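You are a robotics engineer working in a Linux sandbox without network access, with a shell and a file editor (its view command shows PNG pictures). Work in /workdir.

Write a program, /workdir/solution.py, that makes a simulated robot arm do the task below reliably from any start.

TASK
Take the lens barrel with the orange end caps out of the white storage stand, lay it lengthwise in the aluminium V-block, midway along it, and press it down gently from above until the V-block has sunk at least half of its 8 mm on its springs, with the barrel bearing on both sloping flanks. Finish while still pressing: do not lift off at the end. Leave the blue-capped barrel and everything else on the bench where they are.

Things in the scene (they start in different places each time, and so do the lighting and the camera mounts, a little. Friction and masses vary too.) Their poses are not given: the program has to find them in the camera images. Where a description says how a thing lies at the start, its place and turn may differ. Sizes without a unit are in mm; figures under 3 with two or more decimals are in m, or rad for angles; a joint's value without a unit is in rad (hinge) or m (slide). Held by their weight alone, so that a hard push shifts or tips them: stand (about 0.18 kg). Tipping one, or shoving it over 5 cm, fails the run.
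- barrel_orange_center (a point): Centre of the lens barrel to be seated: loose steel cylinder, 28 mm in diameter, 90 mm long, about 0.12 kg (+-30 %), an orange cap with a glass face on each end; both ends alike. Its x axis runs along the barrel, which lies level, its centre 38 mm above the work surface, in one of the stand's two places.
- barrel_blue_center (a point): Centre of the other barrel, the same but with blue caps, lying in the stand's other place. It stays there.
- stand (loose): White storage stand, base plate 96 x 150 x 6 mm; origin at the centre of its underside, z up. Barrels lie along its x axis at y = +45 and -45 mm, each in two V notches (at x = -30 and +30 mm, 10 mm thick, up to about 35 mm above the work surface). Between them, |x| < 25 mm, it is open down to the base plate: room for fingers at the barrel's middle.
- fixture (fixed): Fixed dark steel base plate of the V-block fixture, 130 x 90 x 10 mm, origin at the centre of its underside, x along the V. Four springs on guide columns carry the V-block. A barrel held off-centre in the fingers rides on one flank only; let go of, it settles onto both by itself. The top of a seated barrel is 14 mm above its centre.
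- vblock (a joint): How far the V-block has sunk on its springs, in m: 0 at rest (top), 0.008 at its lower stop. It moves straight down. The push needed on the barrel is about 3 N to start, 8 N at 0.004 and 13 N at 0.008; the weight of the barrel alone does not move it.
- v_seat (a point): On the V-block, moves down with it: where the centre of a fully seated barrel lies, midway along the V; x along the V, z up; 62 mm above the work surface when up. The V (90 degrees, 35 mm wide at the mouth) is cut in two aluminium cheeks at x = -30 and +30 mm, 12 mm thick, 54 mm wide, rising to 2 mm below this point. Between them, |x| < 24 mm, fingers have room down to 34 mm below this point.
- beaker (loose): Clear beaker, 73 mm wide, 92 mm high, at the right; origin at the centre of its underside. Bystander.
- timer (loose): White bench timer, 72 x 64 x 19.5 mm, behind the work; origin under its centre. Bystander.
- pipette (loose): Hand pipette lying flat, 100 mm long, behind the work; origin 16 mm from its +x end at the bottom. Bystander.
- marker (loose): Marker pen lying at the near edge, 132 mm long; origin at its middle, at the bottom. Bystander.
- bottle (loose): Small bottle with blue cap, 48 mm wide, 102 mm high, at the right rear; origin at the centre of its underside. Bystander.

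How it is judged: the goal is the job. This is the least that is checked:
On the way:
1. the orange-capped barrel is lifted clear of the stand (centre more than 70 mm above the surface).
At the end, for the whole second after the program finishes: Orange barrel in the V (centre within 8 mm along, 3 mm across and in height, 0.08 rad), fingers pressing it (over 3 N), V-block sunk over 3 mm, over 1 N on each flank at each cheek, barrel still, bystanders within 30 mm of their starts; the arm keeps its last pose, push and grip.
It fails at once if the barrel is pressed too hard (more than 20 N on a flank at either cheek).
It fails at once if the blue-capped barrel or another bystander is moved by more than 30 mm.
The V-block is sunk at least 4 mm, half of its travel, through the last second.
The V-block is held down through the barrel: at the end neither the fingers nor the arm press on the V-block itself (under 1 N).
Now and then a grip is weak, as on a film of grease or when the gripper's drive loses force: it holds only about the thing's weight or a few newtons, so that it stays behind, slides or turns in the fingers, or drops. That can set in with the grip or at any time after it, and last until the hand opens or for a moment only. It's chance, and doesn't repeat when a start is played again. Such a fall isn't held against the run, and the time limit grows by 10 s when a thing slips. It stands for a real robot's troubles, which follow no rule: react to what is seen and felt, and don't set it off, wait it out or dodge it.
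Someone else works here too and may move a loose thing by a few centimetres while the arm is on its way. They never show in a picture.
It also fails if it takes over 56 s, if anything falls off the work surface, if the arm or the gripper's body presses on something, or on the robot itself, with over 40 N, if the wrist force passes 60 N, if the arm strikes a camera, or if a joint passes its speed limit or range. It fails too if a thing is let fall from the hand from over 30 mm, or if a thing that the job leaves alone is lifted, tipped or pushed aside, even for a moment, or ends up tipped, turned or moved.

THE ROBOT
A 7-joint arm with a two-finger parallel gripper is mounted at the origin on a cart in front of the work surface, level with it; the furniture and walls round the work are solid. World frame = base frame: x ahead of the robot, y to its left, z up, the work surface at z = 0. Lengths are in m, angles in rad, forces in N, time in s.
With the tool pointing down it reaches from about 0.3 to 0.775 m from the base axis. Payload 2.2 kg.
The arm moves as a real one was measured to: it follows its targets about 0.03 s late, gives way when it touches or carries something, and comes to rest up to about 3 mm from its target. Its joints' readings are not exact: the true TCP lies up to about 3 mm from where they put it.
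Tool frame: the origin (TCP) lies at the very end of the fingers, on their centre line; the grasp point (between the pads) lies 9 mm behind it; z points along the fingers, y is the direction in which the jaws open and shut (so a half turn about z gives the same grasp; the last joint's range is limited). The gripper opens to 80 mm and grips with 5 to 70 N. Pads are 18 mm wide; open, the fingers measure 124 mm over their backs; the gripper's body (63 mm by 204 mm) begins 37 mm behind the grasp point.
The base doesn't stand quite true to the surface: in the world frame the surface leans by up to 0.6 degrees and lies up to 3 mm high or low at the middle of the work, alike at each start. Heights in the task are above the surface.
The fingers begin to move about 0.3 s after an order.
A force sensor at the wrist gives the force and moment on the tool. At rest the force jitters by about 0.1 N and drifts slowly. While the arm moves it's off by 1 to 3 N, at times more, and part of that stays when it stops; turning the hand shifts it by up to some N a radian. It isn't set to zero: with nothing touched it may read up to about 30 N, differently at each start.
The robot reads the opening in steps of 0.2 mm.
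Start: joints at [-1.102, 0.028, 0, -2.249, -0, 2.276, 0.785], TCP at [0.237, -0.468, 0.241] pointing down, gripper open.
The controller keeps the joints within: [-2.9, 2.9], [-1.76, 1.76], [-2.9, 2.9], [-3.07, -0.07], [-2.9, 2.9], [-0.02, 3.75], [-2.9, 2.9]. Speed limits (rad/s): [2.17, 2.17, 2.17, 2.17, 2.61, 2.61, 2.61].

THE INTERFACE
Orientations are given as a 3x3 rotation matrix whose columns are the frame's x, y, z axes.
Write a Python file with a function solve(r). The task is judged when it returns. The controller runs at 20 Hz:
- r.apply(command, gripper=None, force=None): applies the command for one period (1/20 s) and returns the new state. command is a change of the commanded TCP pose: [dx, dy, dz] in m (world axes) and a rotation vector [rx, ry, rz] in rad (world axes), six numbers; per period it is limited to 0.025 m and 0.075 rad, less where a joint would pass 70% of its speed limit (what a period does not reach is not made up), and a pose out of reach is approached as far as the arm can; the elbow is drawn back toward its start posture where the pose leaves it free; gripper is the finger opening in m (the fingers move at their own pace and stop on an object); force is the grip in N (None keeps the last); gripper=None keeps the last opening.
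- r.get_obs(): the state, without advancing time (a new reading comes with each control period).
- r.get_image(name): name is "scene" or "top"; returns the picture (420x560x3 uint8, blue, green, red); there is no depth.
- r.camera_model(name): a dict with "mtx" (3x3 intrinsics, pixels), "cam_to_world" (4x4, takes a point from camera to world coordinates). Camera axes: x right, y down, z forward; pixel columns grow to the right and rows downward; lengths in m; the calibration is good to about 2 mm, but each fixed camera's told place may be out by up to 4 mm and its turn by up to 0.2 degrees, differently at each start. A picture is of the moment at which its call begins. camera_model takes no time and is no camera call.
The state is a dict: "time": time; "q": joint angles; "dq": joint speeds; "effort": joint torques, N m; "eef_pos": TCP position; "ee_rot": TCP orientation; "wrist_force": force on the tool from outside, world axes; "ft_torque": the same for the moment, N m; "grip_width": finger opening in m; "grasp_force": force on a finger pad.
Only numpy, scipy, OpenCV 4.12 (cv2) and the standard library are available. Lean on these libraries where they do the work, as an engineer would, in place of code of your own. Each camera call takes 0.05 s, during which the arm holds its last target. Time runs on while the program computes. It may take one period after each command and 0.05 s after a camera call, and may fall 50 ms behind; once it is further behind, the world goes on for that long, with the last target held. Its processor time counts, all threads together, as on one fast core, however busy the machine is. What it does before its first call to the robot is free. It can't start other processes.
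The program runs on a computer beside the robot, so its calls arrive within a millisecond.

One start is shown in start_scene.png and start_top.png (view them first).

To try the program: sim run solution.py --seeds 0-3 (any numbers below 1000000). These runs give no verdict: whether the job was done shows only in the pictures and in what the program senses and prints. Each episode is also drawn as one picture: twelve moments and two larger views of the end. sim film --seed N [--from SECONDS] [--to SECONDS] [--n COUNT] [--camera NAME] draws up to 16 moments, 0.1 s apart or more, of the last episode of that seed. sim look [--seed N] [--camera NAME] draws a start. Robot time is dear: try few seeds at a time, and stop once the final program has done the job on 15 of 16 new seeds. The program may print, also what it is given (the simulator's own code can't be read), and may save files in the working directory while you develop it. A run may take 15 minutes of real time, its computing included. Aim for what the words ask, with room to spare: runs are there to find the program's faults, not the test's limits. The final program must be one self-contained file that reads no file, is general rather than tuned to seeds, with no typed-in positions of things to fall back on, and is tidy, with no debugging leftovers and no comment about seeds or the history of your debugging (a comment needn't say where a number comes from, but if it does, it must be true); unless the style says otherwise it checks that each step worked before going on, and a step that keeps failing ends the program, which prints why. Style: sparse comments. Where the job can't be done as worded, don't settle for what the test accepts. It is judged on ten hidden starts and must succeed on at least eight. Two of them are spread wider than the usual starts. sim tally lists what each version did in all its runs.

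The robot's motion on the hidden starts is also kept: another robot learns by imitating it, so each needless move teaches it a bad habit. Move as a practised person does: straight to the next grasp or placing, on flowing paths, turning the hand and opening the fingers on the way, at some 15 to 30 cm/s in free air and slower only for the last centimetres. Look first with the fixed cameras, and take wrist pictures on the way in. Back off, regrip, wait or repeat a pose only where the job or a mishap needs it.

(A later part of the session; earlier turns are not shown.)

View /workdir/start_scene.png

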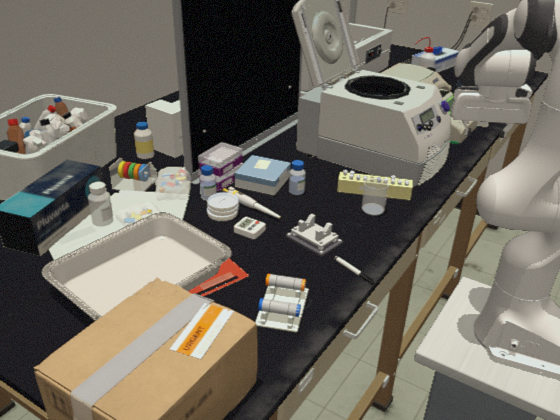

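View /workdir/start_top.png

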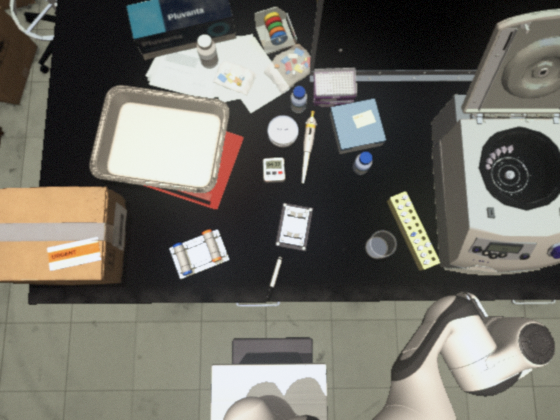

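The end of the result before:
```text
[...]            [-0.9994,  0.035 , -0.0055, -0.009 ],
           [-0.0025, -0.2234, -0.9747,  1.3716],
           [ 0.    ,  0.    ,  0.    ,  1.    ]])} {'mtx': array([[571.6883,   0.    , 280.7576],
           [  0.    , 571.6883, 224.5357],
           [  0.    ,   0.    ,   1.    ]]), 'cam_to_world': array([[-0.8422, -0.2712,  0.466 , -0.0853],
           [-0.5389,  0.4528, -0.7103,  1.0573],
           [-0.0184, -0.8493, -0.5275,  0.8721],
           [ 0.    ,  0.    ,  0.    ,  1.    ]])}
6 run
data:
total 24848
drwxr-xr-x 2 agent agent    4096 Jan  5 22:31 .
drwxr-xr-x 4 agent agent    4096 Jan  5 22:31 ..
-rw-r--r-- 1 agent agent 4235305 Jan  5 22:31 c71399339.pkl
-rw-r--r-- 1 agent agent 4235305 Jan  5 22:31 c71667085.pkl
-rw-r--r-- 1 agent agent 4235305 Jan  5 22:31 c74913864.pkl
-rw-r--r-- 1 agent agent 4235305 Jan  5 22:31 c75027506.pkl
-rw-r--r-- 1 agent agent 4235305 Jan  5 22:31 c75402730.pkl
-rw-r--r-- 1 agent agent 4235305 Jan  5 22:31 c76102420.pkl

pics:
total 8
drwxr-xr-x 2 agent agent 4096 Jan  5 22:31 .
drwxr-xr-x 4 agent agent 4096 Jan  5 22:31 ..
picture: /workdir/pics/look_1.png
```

```bash
cd /workdir; i=0; for k in 75402730 76102420 74913864 75027506 71667085 71399339; do mv data/c$k.pkl data/s$i.pkl; i=$((i+1)); done
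cat > v.py <<'E'
import pickle,cv2,numpy as np
T=[];S=[]
for i in range(6):
    d=pickle.load(open(f'data/s{i}.pkl','rb'))
    T.append(cv2.resize(d['top'][0][160:310,140:350],None,fx=4,fy=4,interpolation=cv2.INTER_CUBIC))
    S.append(cv2.resize(d['scene'][0][195:345,200:410],None,fx=4,fy=4,interpolation=cv2.INTER_CUBIC))
for n,L in(('t',T),('s',S)):
    cv2.imwrite(f'{n}.png',np.vstack([np.hstack(L[k:k+2]) for k in (0,2,4)]))
E
python3 v.py
```

View /workdir/t.png

View /workdir/s.png

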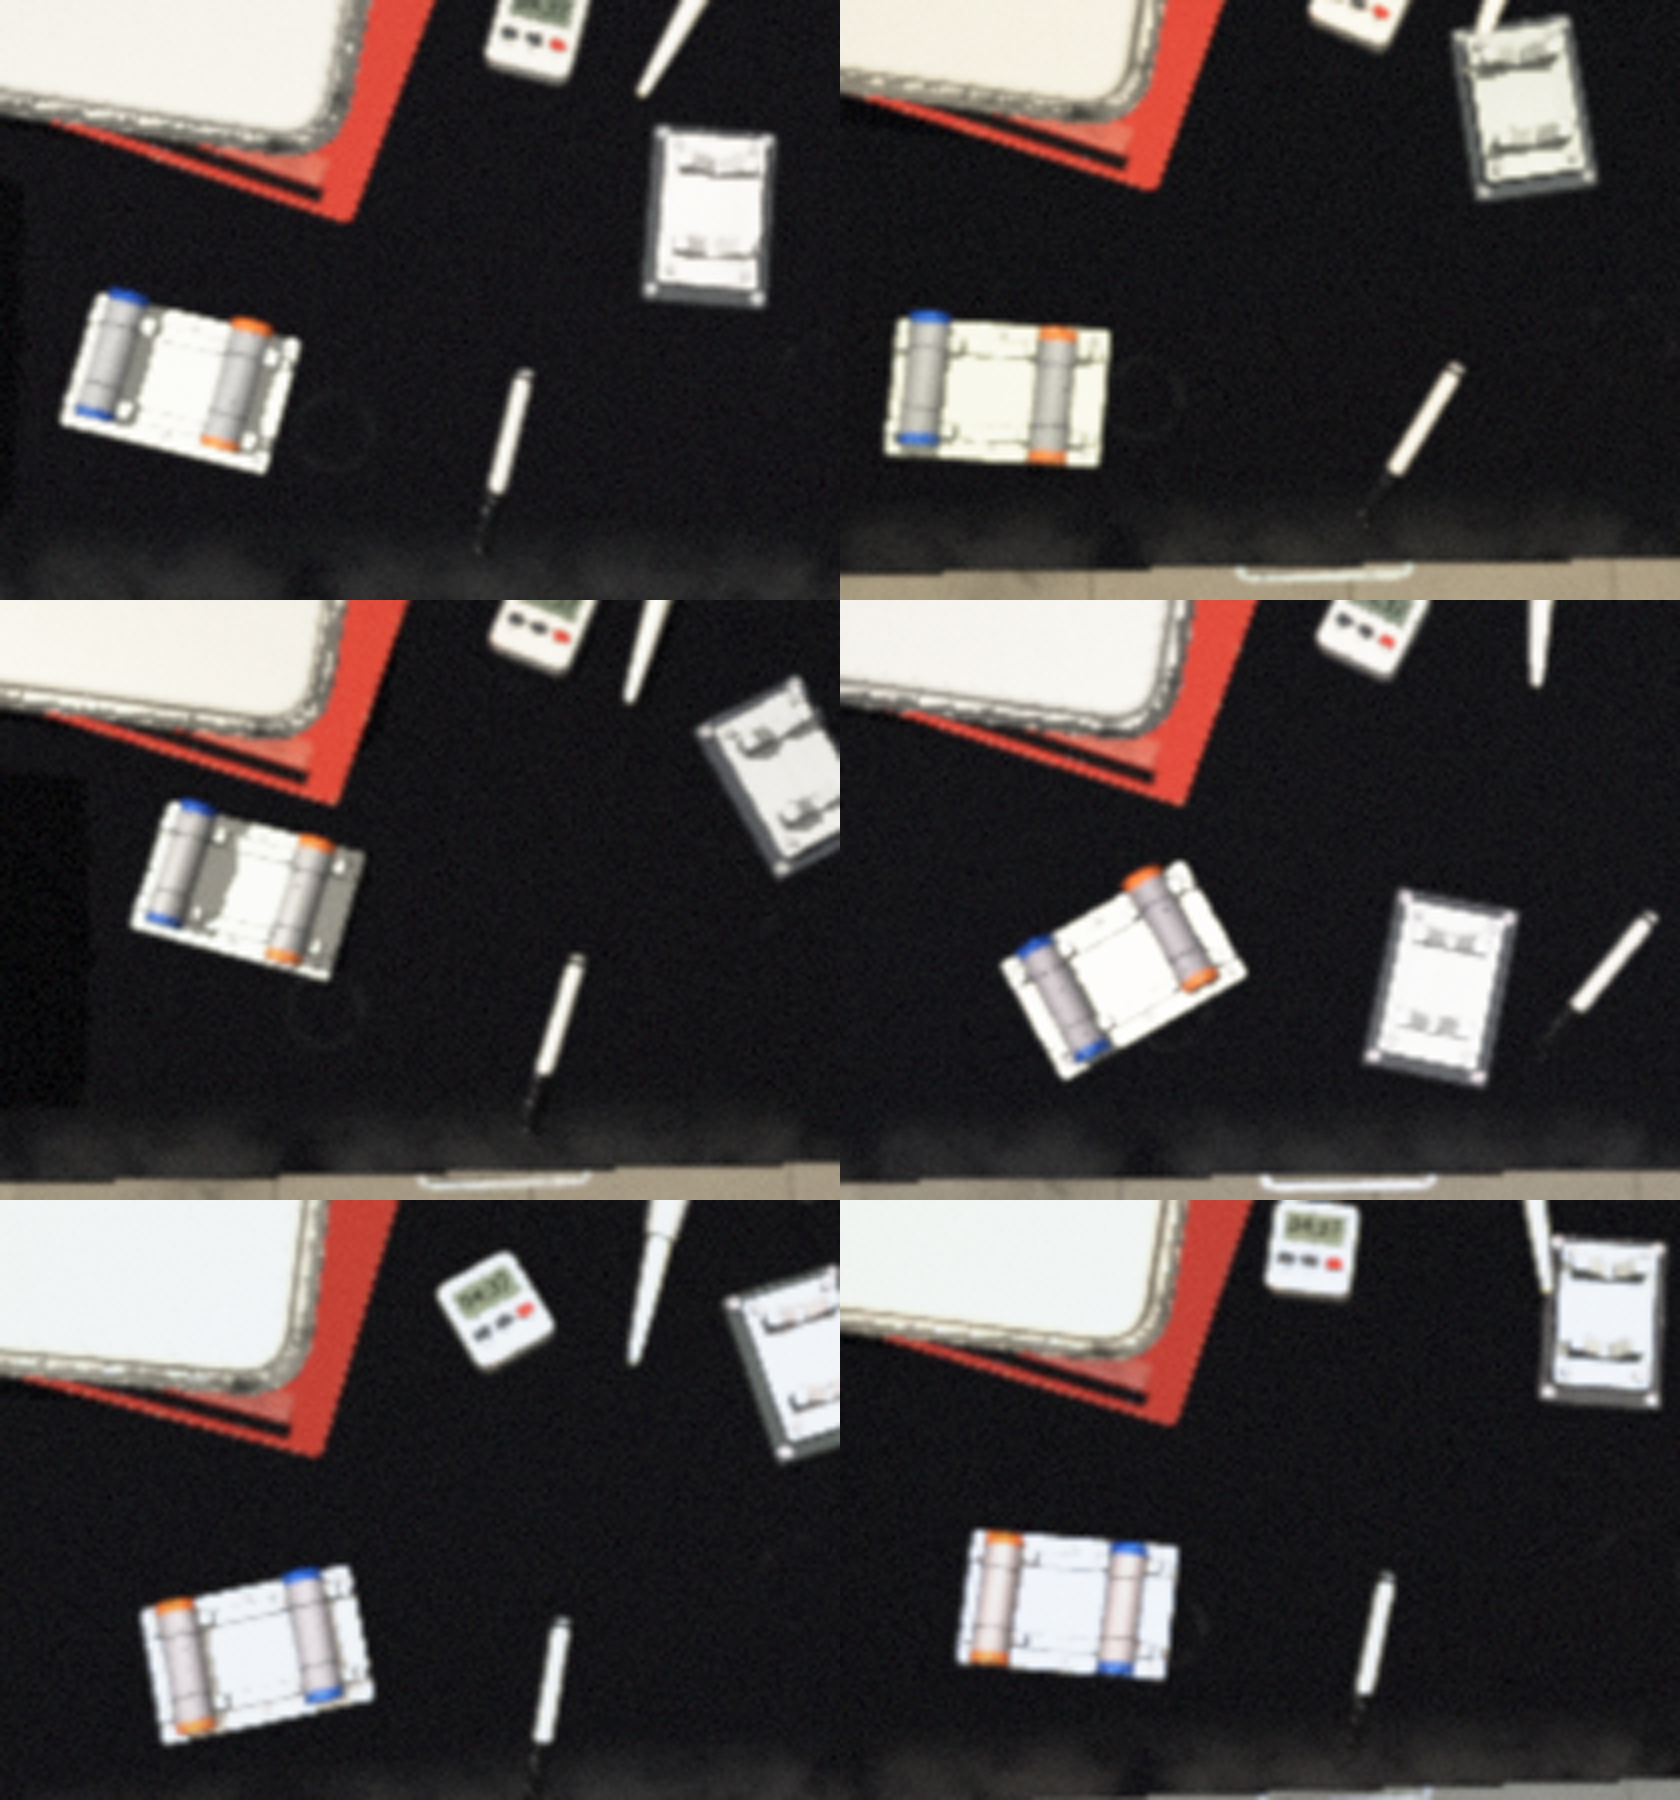

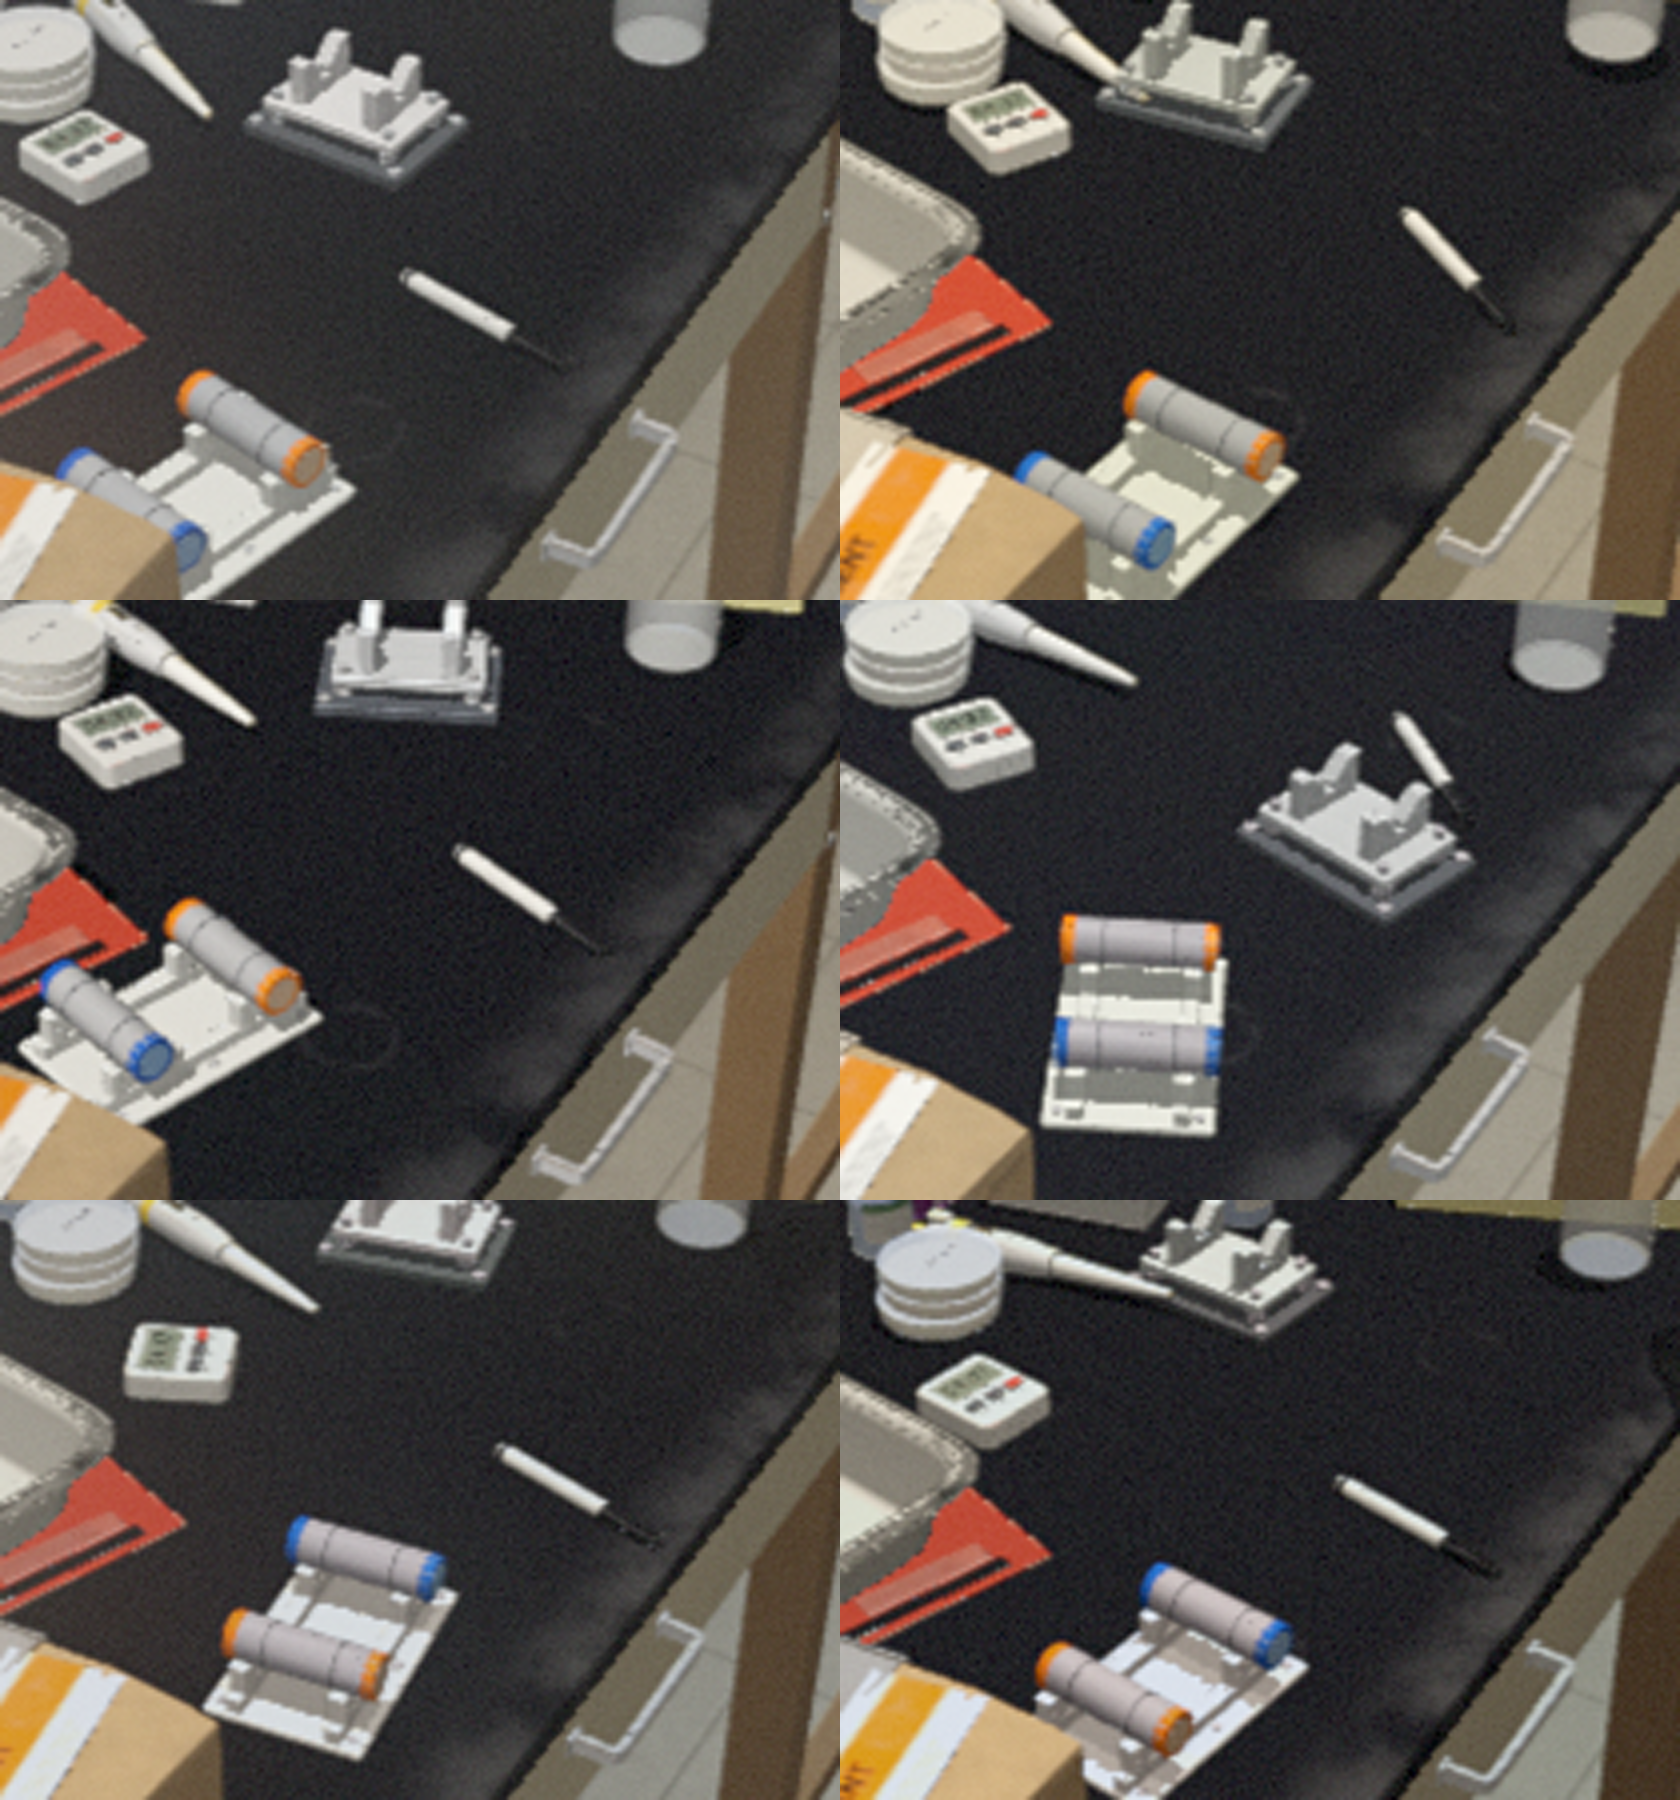

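```bash
cd /workdir; cat > v.py <<'E'
import pickle,cv2,numpy as np
def L(i,n): 
    d=pickle.load(open(f'data/s{i}.pkl','rb')); return np.mean(d[n],0).astype(np.uint8)
def C(im,x,y): return cv2.resize(im[y-32:y+32,x-36:x+36],None,fx=9,fy=9,interpolation=cv2.INTER_NEAREST)
cv2.imwrite('t.png',np.vstack([np.hstack([C(L(3,'scene'),329,252),C(L(2,'scene'),302,208),C(L(0,'top'),317,213)]),np.hstack([C(L(3,'scene'),274,298),C(L(2,'scene'),245,295),C(L(3,'top'),211,252)])]))
E
python3 v.py; python3 -c "import scipy,cv2;print(scipy.__version__,cv2.__version__)"
```

View /workdir/t.png

```text
1.16.1 4.12.0
```

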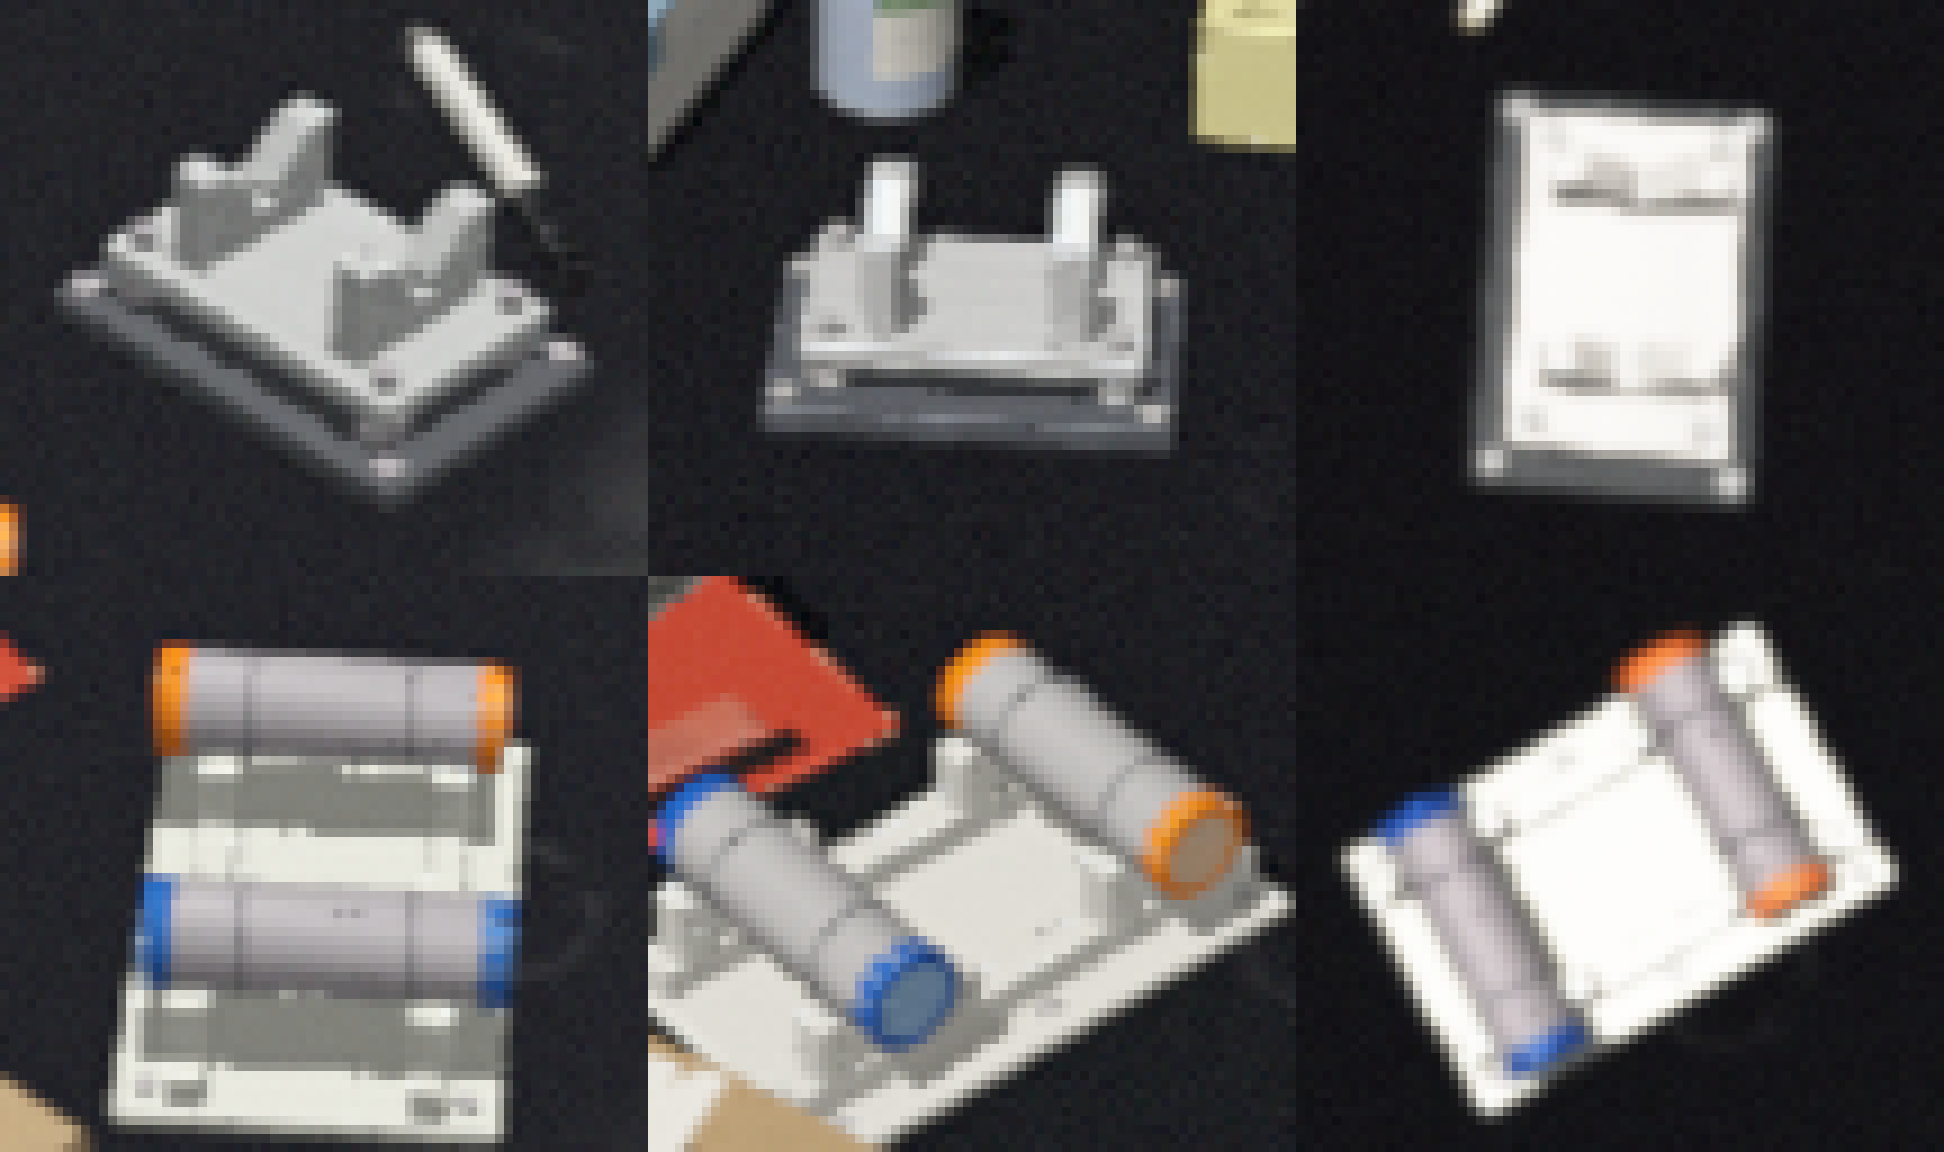

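```bash
cd /workdir; cat > vis.py <<'E'
from itertools import combinations

import cv2
import numpy as np
from scipy.interpolate import BSpline
from scipy.optimize import least_squares
from scipy.spatial.transform import Rotation

cv2.setNumThreads(1)

DT = 0.05
UP = np.array([0.0, 0.0, 1.0])
RADIUS, HALF_LENGTH = 0.014, 0.045
CAP_RADIUS, CAP_LENGTH, GLASS_RADIUS = 0.0148, 0.008, 0.0105
CARRIAGE = (0.054, 0.036, 0.021, 0.028)  # half length, half width, bottom, top
STAND_Z, SEAT_Z = 0.038, 0.062
REACH = (0.28, 0.79)


class Failure(Exception):
    pass


def heading(yaw, pitch=0.0):
    return np.array([np.cos(yaw) * np.cos(pitch), np.sin(yaw) * np.cos(pitch), np.sin(pitch)])


def across(yaw):
    return heading(yaw + np.pi / 2)


def nearest_yaw(yaw, reference):
    return reference + (yaw - reference + np.pi / 2) % np.pi - np.pi / 2


def reachable(p):
    return p[0] > 0.2 and REACH[0] < np.hypot(p[0], p[1]) < REACH[1]


# ---- Vision ----

class Camera:
    def __init__(self, r, name):
        model = r.camera_model(name)
        pose = np.array(model["cam_to_world"], float)
        self.name, self.mtx = name, np.array(model["mtx"], float)
        self.rot, self.pos = pose[:3, :3], pose[:3, 3]

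    def project(self, points):
        p = (points - self.pos) @ (self.rot @ self.mtx.T)
        return p[..., :2] / p[..., 2:]

    def on_plane(self, pixel, z):
        ray = self.rot @ np.linalg.solve(self.mtx, [*pixel, 1.0])
        return self.pos + ray * (z - self.pos[2]) / ray[2]


class Patch:
    """The part of a picture round a point, and a canvas to draw a model of it on."""
    ZOOM = 4

    def __init__(self, cam, image, point, radius):
        half = radius * cam.mtx[0, 0] / np.linalg.norm(point - cam.pos)
        size = int(2 * half) + 1
        corner = np.clip(cam.project(point) - half, 0, np.array(image.shape[1::-1]) - size)
        self.cam, self.corner = cam, corner.astype(int)
        x, y = self.corner
        self.seen = image[y:y + size, x:x + size].astype(np.float32)

    def draw(self, shapes):
        canvas = np.zeros(np.multiply(self.seen.shape, self.ZOOM), np.uint8)
        for points, value in shapes:
            p = (self.cam.project(points) - self.corner + 0.5) * self.ZOOM - 0.5
            cv2.fillConvexPoly(canvas, cv2.convexHull(np.int32(np.rint(p * 16))), int(value), shift=4)
        return canvas

    def develop(self, canvas):
        small = cv2.resize(np.float32(canvas), self.seen.shape, interpolation=cv2.INTER_AREA)
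        return cv2.GaussianBlur(small, (5, 5), 0.8)


def refine(residual, start, steps, scale):
    """Robust least squares, with difference steps wide enough for a drawn model."""
    steps = np.asarray(steps)

    def fun(u):
        return residual(start + u * steps)

    def jac(u):
        return np.column_stack([fun(u + e / 2) - fun(u - e / 2) for e in np.eye(len(u))])

    fit = least_squares(fun, np.zeros(len(steps)), jac, loss="soft_l1", f_scale=scale,
                        x_scale=4.0, max_nfev=8, ftol=2e-3)
    return start + fit.x * steps


def fixture_faces(pose, eye):
    """Faces turned to the eye, back to front, each with a label shared by faces lit alike."""
    rot = Rotation.from_rotvec(UP * pose[2]).as_matrix()
    origin = np.array([pose[0], pose[1], 0.0])
    eye = (eye - origin) @ rot
    sx, sy = np.where(eye[:2] < 0, -1, 1)
    faces = []
    for label, (a, b, low, high) in ((1, (0.065, 0.045, 0.0, 0.010)), (4, CARRIAGE)):
        faces.append(([(sx * a, y, z) for y in (-b, b) for z in (low, high)], label))
        faces.append(([(x, sy * b, z) for x in (-a, a) for z in (low, high)], label + 1))
        faces.append(([(x, y, high) for x in (-a, a) for y in (-b, b)], label + 2))
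    floor, rim, mouth, side = CARRIAGE[3], SEAT_Z - 0.002, 0.0175, 0.027
    for cheek in (-sx * 0.03, sx * 0.03):
        xs = (cheek - sx * 0.006, cheek + sx * 0.006)
        for s in (-sy, sy):
            flank = [(0, rim - mouth), (s * mouth, rim)]
            wall = [(s * side, rim), (s * side, floor)]
            if eye[2] - rim > s * eye[1]:
                faces.append(([(x, *p) for x in xs for p in flank], 7 + (s > 0)))
            if s == sy:
                faces.append(([(x, *p) for x in xs for p in wall], 9))
            faces.append(([(xs[1], *p) for p in flank + wall + [(0, floor)]], 10))
            faces.append(([(x, *p) for x in xs for p in (flank[1], wall[0])], 6))
    return [(np.array(points) @ rot.T + origin, label) for points, label in faces]


def fit_fixture(cam, gray, pose):
    """Refines (x, y, yaw) in one view; also returns the share of the picture explained."""
    patch = Patch(cam, gray, np.array([pose[0], pose[1], 0.025]), 0.1)
    for _ in range(2):
        labels = patch.draw(fixture_faces(pose, cam.pos))
        near = cv2.dilate(patch.develop(labels > 0), np.ones((5, 5))) > 0.5
        seen = patch.seen[near].astype(float)
        cover = np.column_stack([patch.develop(labels == k)[near] for k in range(11)])
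        mean = cover.T @ seen / (cover.sum(0) + 1e-6)
        shade = mean + np.linalg.solve(cover.T @ cover + 0.3 * np.eye(11), cover.T @ (seen - cover @ mean))

        def residual(p):
            return patch.develop(np.float32(shade)[patch.draw(fixture_faces(p, cam.pos))])[near] - seen

        pose = refine(residual, pose, [0.0015, 0.0015, 0.03], 12.0)
    return pose, 1 - residual(pose).var() / seen.var()


def fixture_candidates(cam, gray, count=4):
    """Places in a plan view that look like a light plate on a darker one on the black bench."""
    cell, corner, shape = 0.004, np.array([0.2, -0.5]), (165, 250)
    cells = np.stack(np.indices(shape), -1) * cell + corner
    pixels = cam.project(np.dstack([cells, np.full(shape, CARRIAGE[3])]))
    plan = cv2.remap(gray, np.float32(pixels), None, cv2.INTER_LINEAR)
    offsets = (np.stack(np.indices((45, 45)), -1) - 22) * cell
    yaws = np.radians(np.arange(-90, 90, 6))
    scores = []
    for yaw in yaws:
        u, v = np.abs(offsets @ heading(yaw)[:2]), np.abs(offsets @ across(yaw)[:2])
        template = 0.3 * ((u < 0.065) & (v < 0.045)) + 0.7 * ((u < CARRIAGE[0]) & (v < CARRIAGE[1]))
        scores.append(cv2.matchTemplate(plan, np.float32(template), cv2.TM_CCOEFF_NORMED))
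    best, turn = np.max(scores, 0), np.argmax(scores, 0)
    for _ in range(count):
        j, i = cv2.minMaxLoc(best)[3]
        yield np.array([*cells[i + 22, j + 22], yaws[turn[i, j]]])
        cv2.circle(best, (j, i), 10, -1.0, -1)


def brightness(image):
    return cv2.GaussianBlur(np.float32(cv2.cvtColor(image, cv2.COLOR_BGR2GRAY)), (3, 3), 0.5)


def orangeness(image):
    blue, _, red = cv2.split(image)
    hue = cv2.inRange(cv2.cvtColor(image, cv2.COLOR_BGR2HSV), (6, 40, 40), (21, 255, 255))
    chroma = np.float32(cv2.subtract(red, blue) & hue)
    return cv2.GaussianBlur(np.clip((chroma - 25) / 125, 0, 1), (3, 3), 0.6)


def barrel_shapes(pose, eye):
    """Far cap, body, near cap and glass of a barrel at (x, y, z, yaw, pitch), in per cent orange."""
    centre, axis, side = pose[:3], heading(*pose[3:]), across(pose[3])
    angles = np.linspace(0, 2 * np.pi, 20, endpoint=False)[:, None]
    ring = np.cos(angles) * side + np.sin(angles) * heading(pose[3], pose[4] + np.pi / 2)
    if axis @ (eye - centre) < 0:
        axis = -axis
    neck = HALF_LENGTH - CAP_LENGTH
    parts = ((-HALF_LENGTH, -neck, CAP_RADIUS, 100), (-neck, neck, RADIUS, 0),
             (neck, HALF_LENGTH, CAP_RADIUS, 100), (HALF_LENGTH, HALF_LENGTH, GLASS_RADIUS, 25))
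    return [(centre + np.vstack([a * axis + radius * ring, b * axis + radius * ring]), value)
            for a, b, radius, value in parts]


def drawn_barrel(patch, pose):
    return patch.develop(patch.draw(barrel_shapes(pose, patch.cam.pos))) / 100


def fit_barrel(views, start, expected, spread):
    """Refines a barrel pose in the views, held to `expected` within about `spread`."""
    patches = [Patch(cam, orange, start[:3], 0.065) for cam, orange in views]

    def residual(pose):
        return np.concatenate([(drawn_barrel(p, pose) - p.seen).ravel() for p in patches]
                              + [0.2 * (pose - expected) / spread])

    return refine(residual, start, [0.0015, 0.0015, 0.0015, 0.04, 0.04], 0.3)
E
cat > t1.py <<'E'
import pickle,time,numpy as np,cv2,vis
from vis import *
np.set_printoptions(precision=2,suppress=True)
class R:
    def __init__(s,i): s.d=pickle.load(open(f'data/s{i}.pkl','rb'))
    def camera_model(s,n): return s.d[n+'_m']
D=[]
for i in range(6):
    r=R(i);cs=[Camera(r,n) for n in('top','scene')];g=[brightness(r.d[c.name][0]) for c in cs]
    t=time.process_time();c=list(fixture_candidates(cs[0],g[0]));t1=time.process_time()
    f=[fit_fixture(cs[k],g[k],c[0]) for k in (0,1)];t2=time.process_time()
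    print(i,f[0][0]*1e3,(f[1][0]-f[0][0])*1e3,np.array([f[0][1],f[1][1],t1-t,t2-t1]),np.array([[fit_fixture(cs[k],g[k],cc)[1] for k in(0,1)] for cc in c[1:]]).ravel())
    D+=[(cs[k],g[k],f[k][0]) for k in(0,1)]
base=list(vis.CARRIAGE)
for j in range(4):
    for d in(-2,-1,0,1,2):
        b=list(base);b[j]+=d*1e-3;vis.CARRIAGE=b
        s=np.array([fit_fixture(*x)[1] for x in D]);print(j,round(b[j],4),s[::2].mean().round(4),s[1::2].mean().round(4))
o=[]
for i in range(6):
    r=R(i);o.append(np.hstack([orangeness(r.d[n][0])[100:380,50:400] for n in('top','scene')]))
cv2.imwrite('t.png',255*np.vstack([np.hstack(o[k:k+2]) for k in(0,2,4)]))
E
OMP_NUM_THREADS=1 python3 t1.py
```

View /workdir/t.png

```text
0 [ 597.58 -109.68  -87.49] [-11.34   4.41 -20.56] [0.98 0.87 0.02 0.09] [0.46 0.12 0.66 0.6  0.56 0.35]
1 [ 643.61 -112.1   125.19] [0.67 4.8  2.67] [0.92 0.88 0.02 0.07] [0.62 0.44 0.55 0.25 0.63 0.57]
2 [ 604.83 -183.4   462.32] [ -7.09  12.2  -14.27] [0.95 0.9  0.02 0.07] [0.46 0.28 0.69 0.58 0.57 0.24]
3 [ 452.82  -40.26 -215.59] [ 1.91  3.76 -1.11] [0.98 0.89 0.02 0.07] [0.55 0.45 0.57 0.51 0.68 0.47]
4 [ 628.61 -206.04  234.77] [ 5.21  2.77 12.04] [0.98 0.9  0.02 0.08] [0.48 0.37 0.55 0.46 0.61 0.43]
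5 [ 656.82 -170.77 -103.6 ] [5.72 1.96 3.8 ] [0.85 0.83 0.02 0.07] [0.63 0.41 0.67 0.34 0.65 0.44]
0 0.052 0.9371 0.8966
0 0.053 0.9421 0.8994
0 0.054 0.9439 0.9023
0 0.055 0.9435 0.9021
0 0.056 0.9409 0.8999
1 0.034 0.9449 0.9007
1 0.035 0.9462 0.9026
1 0.036 0.9439 0.9023
1 0.037 0.9364 0.9013
1 0.038 0.9231 0.8985
2 0.019 0.9447 0.903
2 0.02 0.9443 0.9031
2 0.021 0.9439 0.9023
2 0.022 0.9438 0.9031
2 0.023 0.943 0.9033
3 0.026 0.9429 0.8972
3 0.027 0.9433 0.9021
3 0.028 0.9439 0.9023
3 0.029 0.9437 0.8991
3 0.03 0.9436 0.8904
[ WARN:0@8.918] global loadsave.cpp:1063 imwrite_ Unsupported depth image for selected encoder is fallbacked to CV_8U.
```

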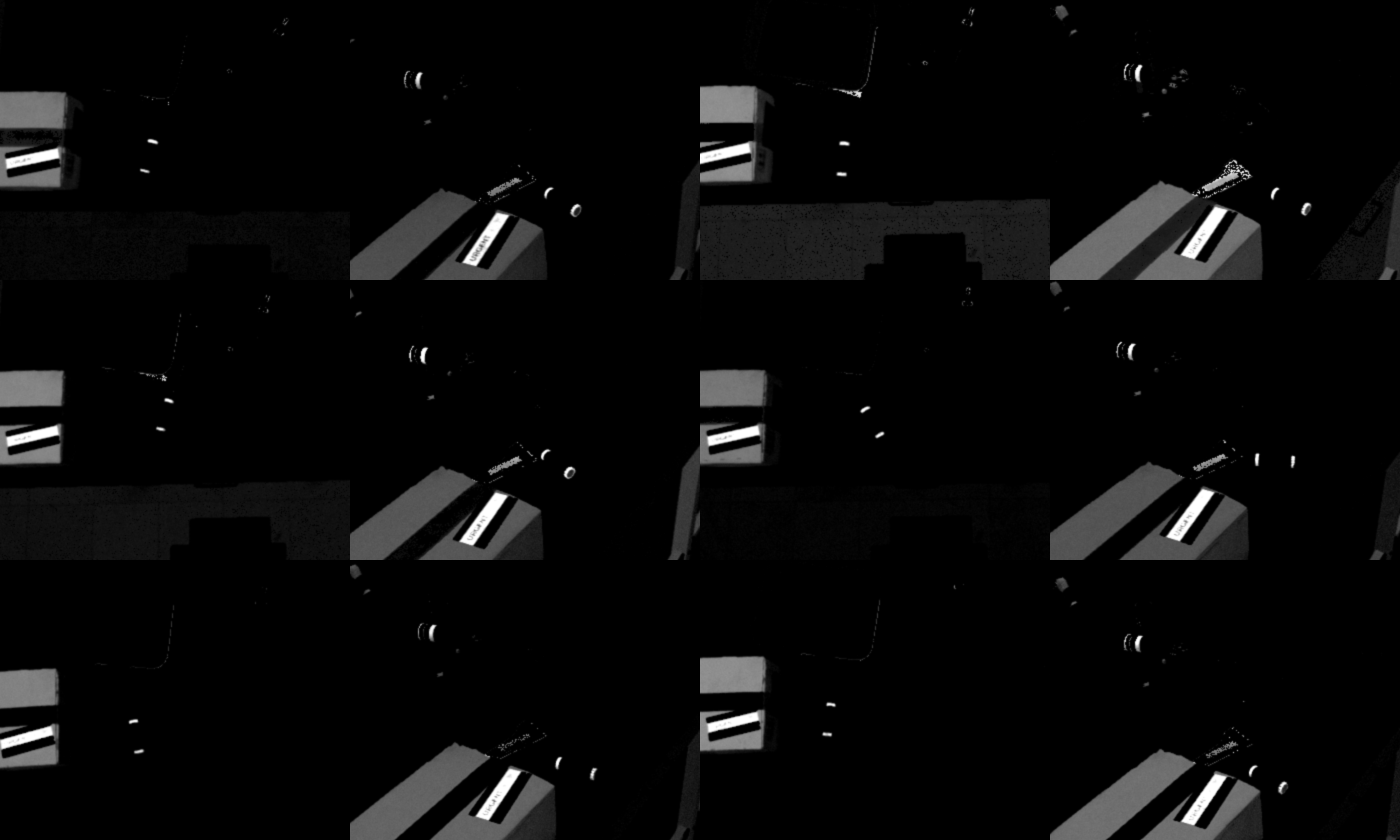

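```bash
cd /workdir; sed -i 's/^CARRIAGE = (0.054, 0.036, 0.021, 0.028)/CARRIAGE = (0.054, 0.035, 0.021, 0.028)/' vis.py
cat >> vis.py <<'E'


def cap_cover(view, pose):
    """How much of the less visible cap shows as orange, and how well the two match the picture."""
    patch = Patch(*view, pose[:3], 0.065)
    model = drawn_barrel(patch, pose)
    count, parts = cv2.connectedComponents(np.uint8(model > 0.5))
    if count < 2:
        return 0.0, 0.0
    cover = min(patch.seen[parts == k].sum() / model[parts == k].sum() for k in range(1, count))
    near = cv2.dilate(model, np.ones((7, 7))) > 0.3
    a, b = model[near], patch.seen[near]
    return cover, 2 * (a @ b) / (a @ a + b @ b)


def barrel_candidates(view, z):
    """Level poses at height z for the pairs of orange blobs that lie a barrel's length apart."""
    cam, orange = view
    _, _, stats, centres = cv2.connectedComponentsWithStats(np.uint8(orange > 0.6))
    area = stats[:, cv2.CC_STAT_AREA]
    caps = [cam.on_plane(c, z + 0.006) for c in centres[(area > 8) & (area < 220)]]
    for a, b in combinations(caps, 2):
        if abs(np.linalg.norm(a - b) - (2 * HALF_LENGTH - CAP_LENGTH)) < 0.016 and reachable((a + b) / 2):
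            yield np.array([*(a + b)[:2] / 2, z, nearest_yaw(np.arctan2(*(a - b)[1::-1]), 0.0), 0.0])
E
cat > t2.py <<'E'
import pickle,time,numpy as np,cv2,vis
from vis import *
np.set_printoptions(precision=2,suppress=True,linewidth=200)
class R:
    def __init__(s,i): s.d=pickle.load(open(f'data/s{i}.pkl','rb'))
    def camera_model(s,n): return s.d[n+'_m']
D=[];SP=np.array([1,1,1e-5,10,1e-4])
for i in range(6):
    r=R(i);cs=[Camera(r,n) for n in('top','scene')];V=[(c,orangeness(r.d[c.name][0])) for c in cs]
    out=[]
    for v in V:
        c=list(barrel_candidates(v,.038));c.sort(key=lambda p:-cap_cover(v,p)[1])
        t=time.process_time();p=fit_barrel([v],c[0],c[0],SP);out.append(p);D.append((v,p))
        im=r.d[v[0].name][0];P=Patch(*v,p[:3],.065);m=drawn_barrel(P,p)>.7;x,y=P.corner;n=len(m)
        h=cv2.cvtColor(im,cv2.COLOR_BGR2HSV)[y:y+n,x:x+n][m]
        print(i,len(c),p*1e3,(p-c[0])*1e3,np.array(cap_cover(v,p)),round(time.process_time()-t,3),np.percentile(h,[5,50,95],axis=0).T.ravel())
    print('   diff',(out[1]-out[0])*1e3)
for n in('CAP_RADIUS','CAP_LENGTH','GLASS_RADIUS','HALF_LENGTH'):
    b=getattr(vis,n)
    for d in(-1,-.5,0,.5,1):
        setattr(vis,n,b+d*1e-3);s=np.array([cap_cover(v,fit_barrel([v],p,p,SP))[1] for v,p in D]);print(n,round(b+d*1e-3,4),s[::2].mean().round(4),s[1::2].mean().round(4))
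    setattr(vis,n,b)
E
OMP_NUM_THREADS=1 python3 t2.py
cat vis.py > exp.py; cat >> exp.py <<'E'
import pickle
def solve(r):
    np.set_printoptions(precision=2,suppress=True,linewidth=200)
    cs=[Camera(r,n) for n in('top','scene')];ims=[r.get_image(c.name) for c in cs]
    g=[brightness(i) for i in ims];c0=next(fixture_candidates(cs[0],g[0]))
    F=np.mean([fit_fixture(c,x,c0)[0] for c,x in zip(cs,g)],0)
    B=[]
    for c,i in zip(cs,ims):
        v=(c,orangeness(i));p=max(barrel_candidates(v,.038),key=lambda p:cap_cover(v,p)[1]);B.append(fit_barrel([v],p,p,np.array([1,1,1e-5,10,1e-4])))
    B=np.mean(B,0)
    o=r.get_obs();S=dict(p=o['eef_pos'].copy(),R=Rotation.from_matrix(o['ee_rot']));log=[];pics=[]
    def snap(t): pics.append((t,r.get_obs(),[r.get_image(c.name) for c in cs]))
    def go(tag,p,yaw,T,**k):
        R=Rotation.from_euler('xz',[np.pi,yaw]);w=(R*S['R'].inv()).as_rotvec();d=np.array(p)-S['p'];n=int(T/DT)
        u=np.linspace(0,1,n+1);s=np.diff(u*u*(3-2*u))
        for x in s:
            o=r.apply(np.r_[d,w]*x,**k);S['p']=S['p']+d*x;log.append((tag,S['p'].copy(),o))
            if tag in('place','press') and o['wrist_force'][2]-S['f']>(5 if tag=='place' else 14): break
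        S['R']=R
        if tag=='w':S['f']=o['wrist_force'][2]
    def wait(yaw,T,tag='w',**k): go(tag,S['p'],yaw,T,**k)
    snap('start')
    go('go',[B[0],B[1]-.15,.18],B[3],2.8);wait(B[3],.3);snap('mid')
    go('go',[*B[:2],.11],B[3],1);wait(B[3],.4);snap('above')
    go('down',[*B[:2],.027],B[3],.9);wait(B[3],.4);snap('at')
    wait(B[3],1.3,'close',gripper=0.0,force=30);snap('closed')
    go('lift',[*B[:2],.1],B[3],.7);wait(B[3],.4);snap('lifted')
    go('carry',[*F[:2],.1],F[2],1.8);go('carry',[*F[:2],.068],F[2],.5);wait(F[2],.4);snap('over')
    go('place',[*F[:2],.04],F[2],2);wait(F[2],.4);snap('placed')
    wait(F[2],.8,'open',gripper=.05);go('up',[*F[:2],.088],F[2],.6);wait(F[2],1,gripper=0.);snap('pre')
    go('press',[*F[:2],.05],F[2],3);wait(F[2],1);snap('end')
    pickle.dump(dict(log=log,pics=pics,B=B,F=F,top_m=r.camera_model('top'),scene_m=r.camera_model('scene')),open('data/e%d.pkl'%(F[0]*1e4),'wb'))
E
sim run exp.py --seeds 2-3; ls data
```

```text
0 1 [ 471.26  225.5    38.   -241.15    0.  ] [-0.32  0.57 -0.    8.41  0.  ] [0.63 0.92] 0.008 [ 10.  12.  15.  97. 147. 193. 176. 239. 250.]
0 1 [ 457.97  230.82   38.   -234.57    0.01] [-3.72 -1.91  0.    9.74  0.01] [0.64 0.89] 0.012 [ 10.  13.  15. 105. 168. 204. 148. 203. 234.]
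   diff [-13.29   5.32   0.     6.59   0.  ]
1 1 [436.72 222.14  38.   -67.94   0.  ] [-0.31  0.69  0.   -2.99  0.  ] [0.86 0.95] 0.013 [ 11.    12.    14.   100.35 157.   179.05 210.   235.5  248.05]
1 2 [437.67 226.61  38.   -61.73   0.01] [-1.65 -5.04 -0.   26.98  0.01] [0.76 0.94] 0.012 [ 12.    14.    16.05  99.9  196.5  240.05 150.   202.   241.  ]
   diff [ 0.95  4.47 -0.    6.21  0.01]
2 1 [ 517.11  174.7    38.   -277.6     0.  ] [-0.32  0.76  0.    7.26  0.  ] [0.66 0.9 ] 0.011 [  9.   12.   16.   88.8 150.  194.  151.  236.  246. ]
2 2 [ 506.59  186.85   38.   -274.34    0.01] [-3.63 -3.37 -0.   -8.38  0.01] [0.76 0.94] 0.014 [ 12.   15.   16.8 106.2 196.  231.8 154.  217.  242.8]
   diff [-10.52  12.14  -0.     3.25   0.01]
3 1 [492.74 151.55  38.   518.07   0.  ] [ -0.99  -0.2    0.   -27.32   0.  ] [0.79 0.94] 0.011 [  9.   10.   13.  110.7 161.  192.3 182.9 237.  250. ]
3 2 [494.93 155.88  38.   498.07   0.  ] [  2.04  -4.16   0.   -18.35   0.  ] [0.76 0.93] 0.007 [ 10.    14.    16.   100.3  181.   227.85 140.15 223.   250.  ]
   diff [  2.18   4.34   0.   -20.    -0.  ]
4 1 [438.83 245.92  38.   139.81   0.  ] [ -0.69   0.6    0.   -11.24   0.  ] [0.67 0.9 ] 0.01 [  8.15  13.    16.85  68.25 150.5  188.85 171.05 223.   234.  ]
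4 1 [440.83 249.2   38.   174.3    0.01] [-0.18 -4.5   0.   53.38  0.01] [0.6  0.86] 0.013 [  9.8  14.   17.   64.  179.  213.  126.6 202.  217.2]
   diff [ 2.    3.29  0.   34.49  0.  ]
5 1 [460.5  273.71  38.   -98.73   0.  ] [-0.79  0.81 -0.    6.03  0.  ] [0.73 0.92] 0.008 [  7.    13.    16.15  91.75 141.   178.6  181.   228.   237.  ]
5 1 [463.9  278.45  38.   -98.53   0.01] [-2.45 -4.01 -0.   21.    0.01] [0.59 0.86] 0.015 [  9.   13.   17.9  60.3 197.  242.  116.1 202.  222. ]
   diff [3.4  4.74 0.   0.19 0.01]
CAP_RADIUS 0.0138 0.9487 0.9374
CAP_RADIUS 0.0143 0.9376 0.9223
CAP_RADIUS 0.0148 0.9243 0.9023
CAP_RADIUS 0.0153 0.9108 0.8807
CAP_RADIUS 0.0158 0.8955 0.8539
CAP_LENGTH 0.007 0.9443 0.924
CAP_LENGTH 0.0075 0.9376 0.9148
CAP_LENGTH 0.008 0.9243 0.9023
CAP_LENGTH 0.0085 0.9108 0.8892
CAP_LENGTH 0.009 0.8922 0.872
GLASS_RADIUS 0.0095 0.9237 0.8933
GLASS_RADIUS 0.01 0.9239 0.8971
GLASS_RADIUS 0.0105 0.9243 0.9023
GLASS_RADIUS 0.011 0.9251 0.9068
GLASS_RADIUS 0.0115 0.9257 0.91
HALF_LENGTH 0.044 0.8795 0.8703
HALF_LENGTH 0.0445 0.9065 0.8892
HALF_LENGTH 0.045 0.9243 0.9023
HALF_LENGTH 0.0455 0.9348 0.9093
HALF_LENGTH 0.046 0.936 0.9114
seed 2: ran (20.28 s, 0.08 s of it while the program computed)
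  peaks (forces smoothed over 0.04 s; joint_speed as a share of its limit): {'wrist_N': 14.87, 'joint_speed': 0.45}
seed 3: ran (20.58 s, 0.08 s of it while the program computed)
  peaks (forces smoothed over 0.04 s; joint_speed as a share of its limit): {'wrist_N': 16.86, 'joint_speed': 0.24}
seed 2 drawn, picture: /workdir/pics/film_8_2.png
seed 3 drawn, picture: /workdir/pics/film_8_3.png
2 run
e4537.pkl
e6012.pkl
s0.pkl
s1.pkl
s2.pkl
s3.pkl
s4.pkl
s5.pkl
```

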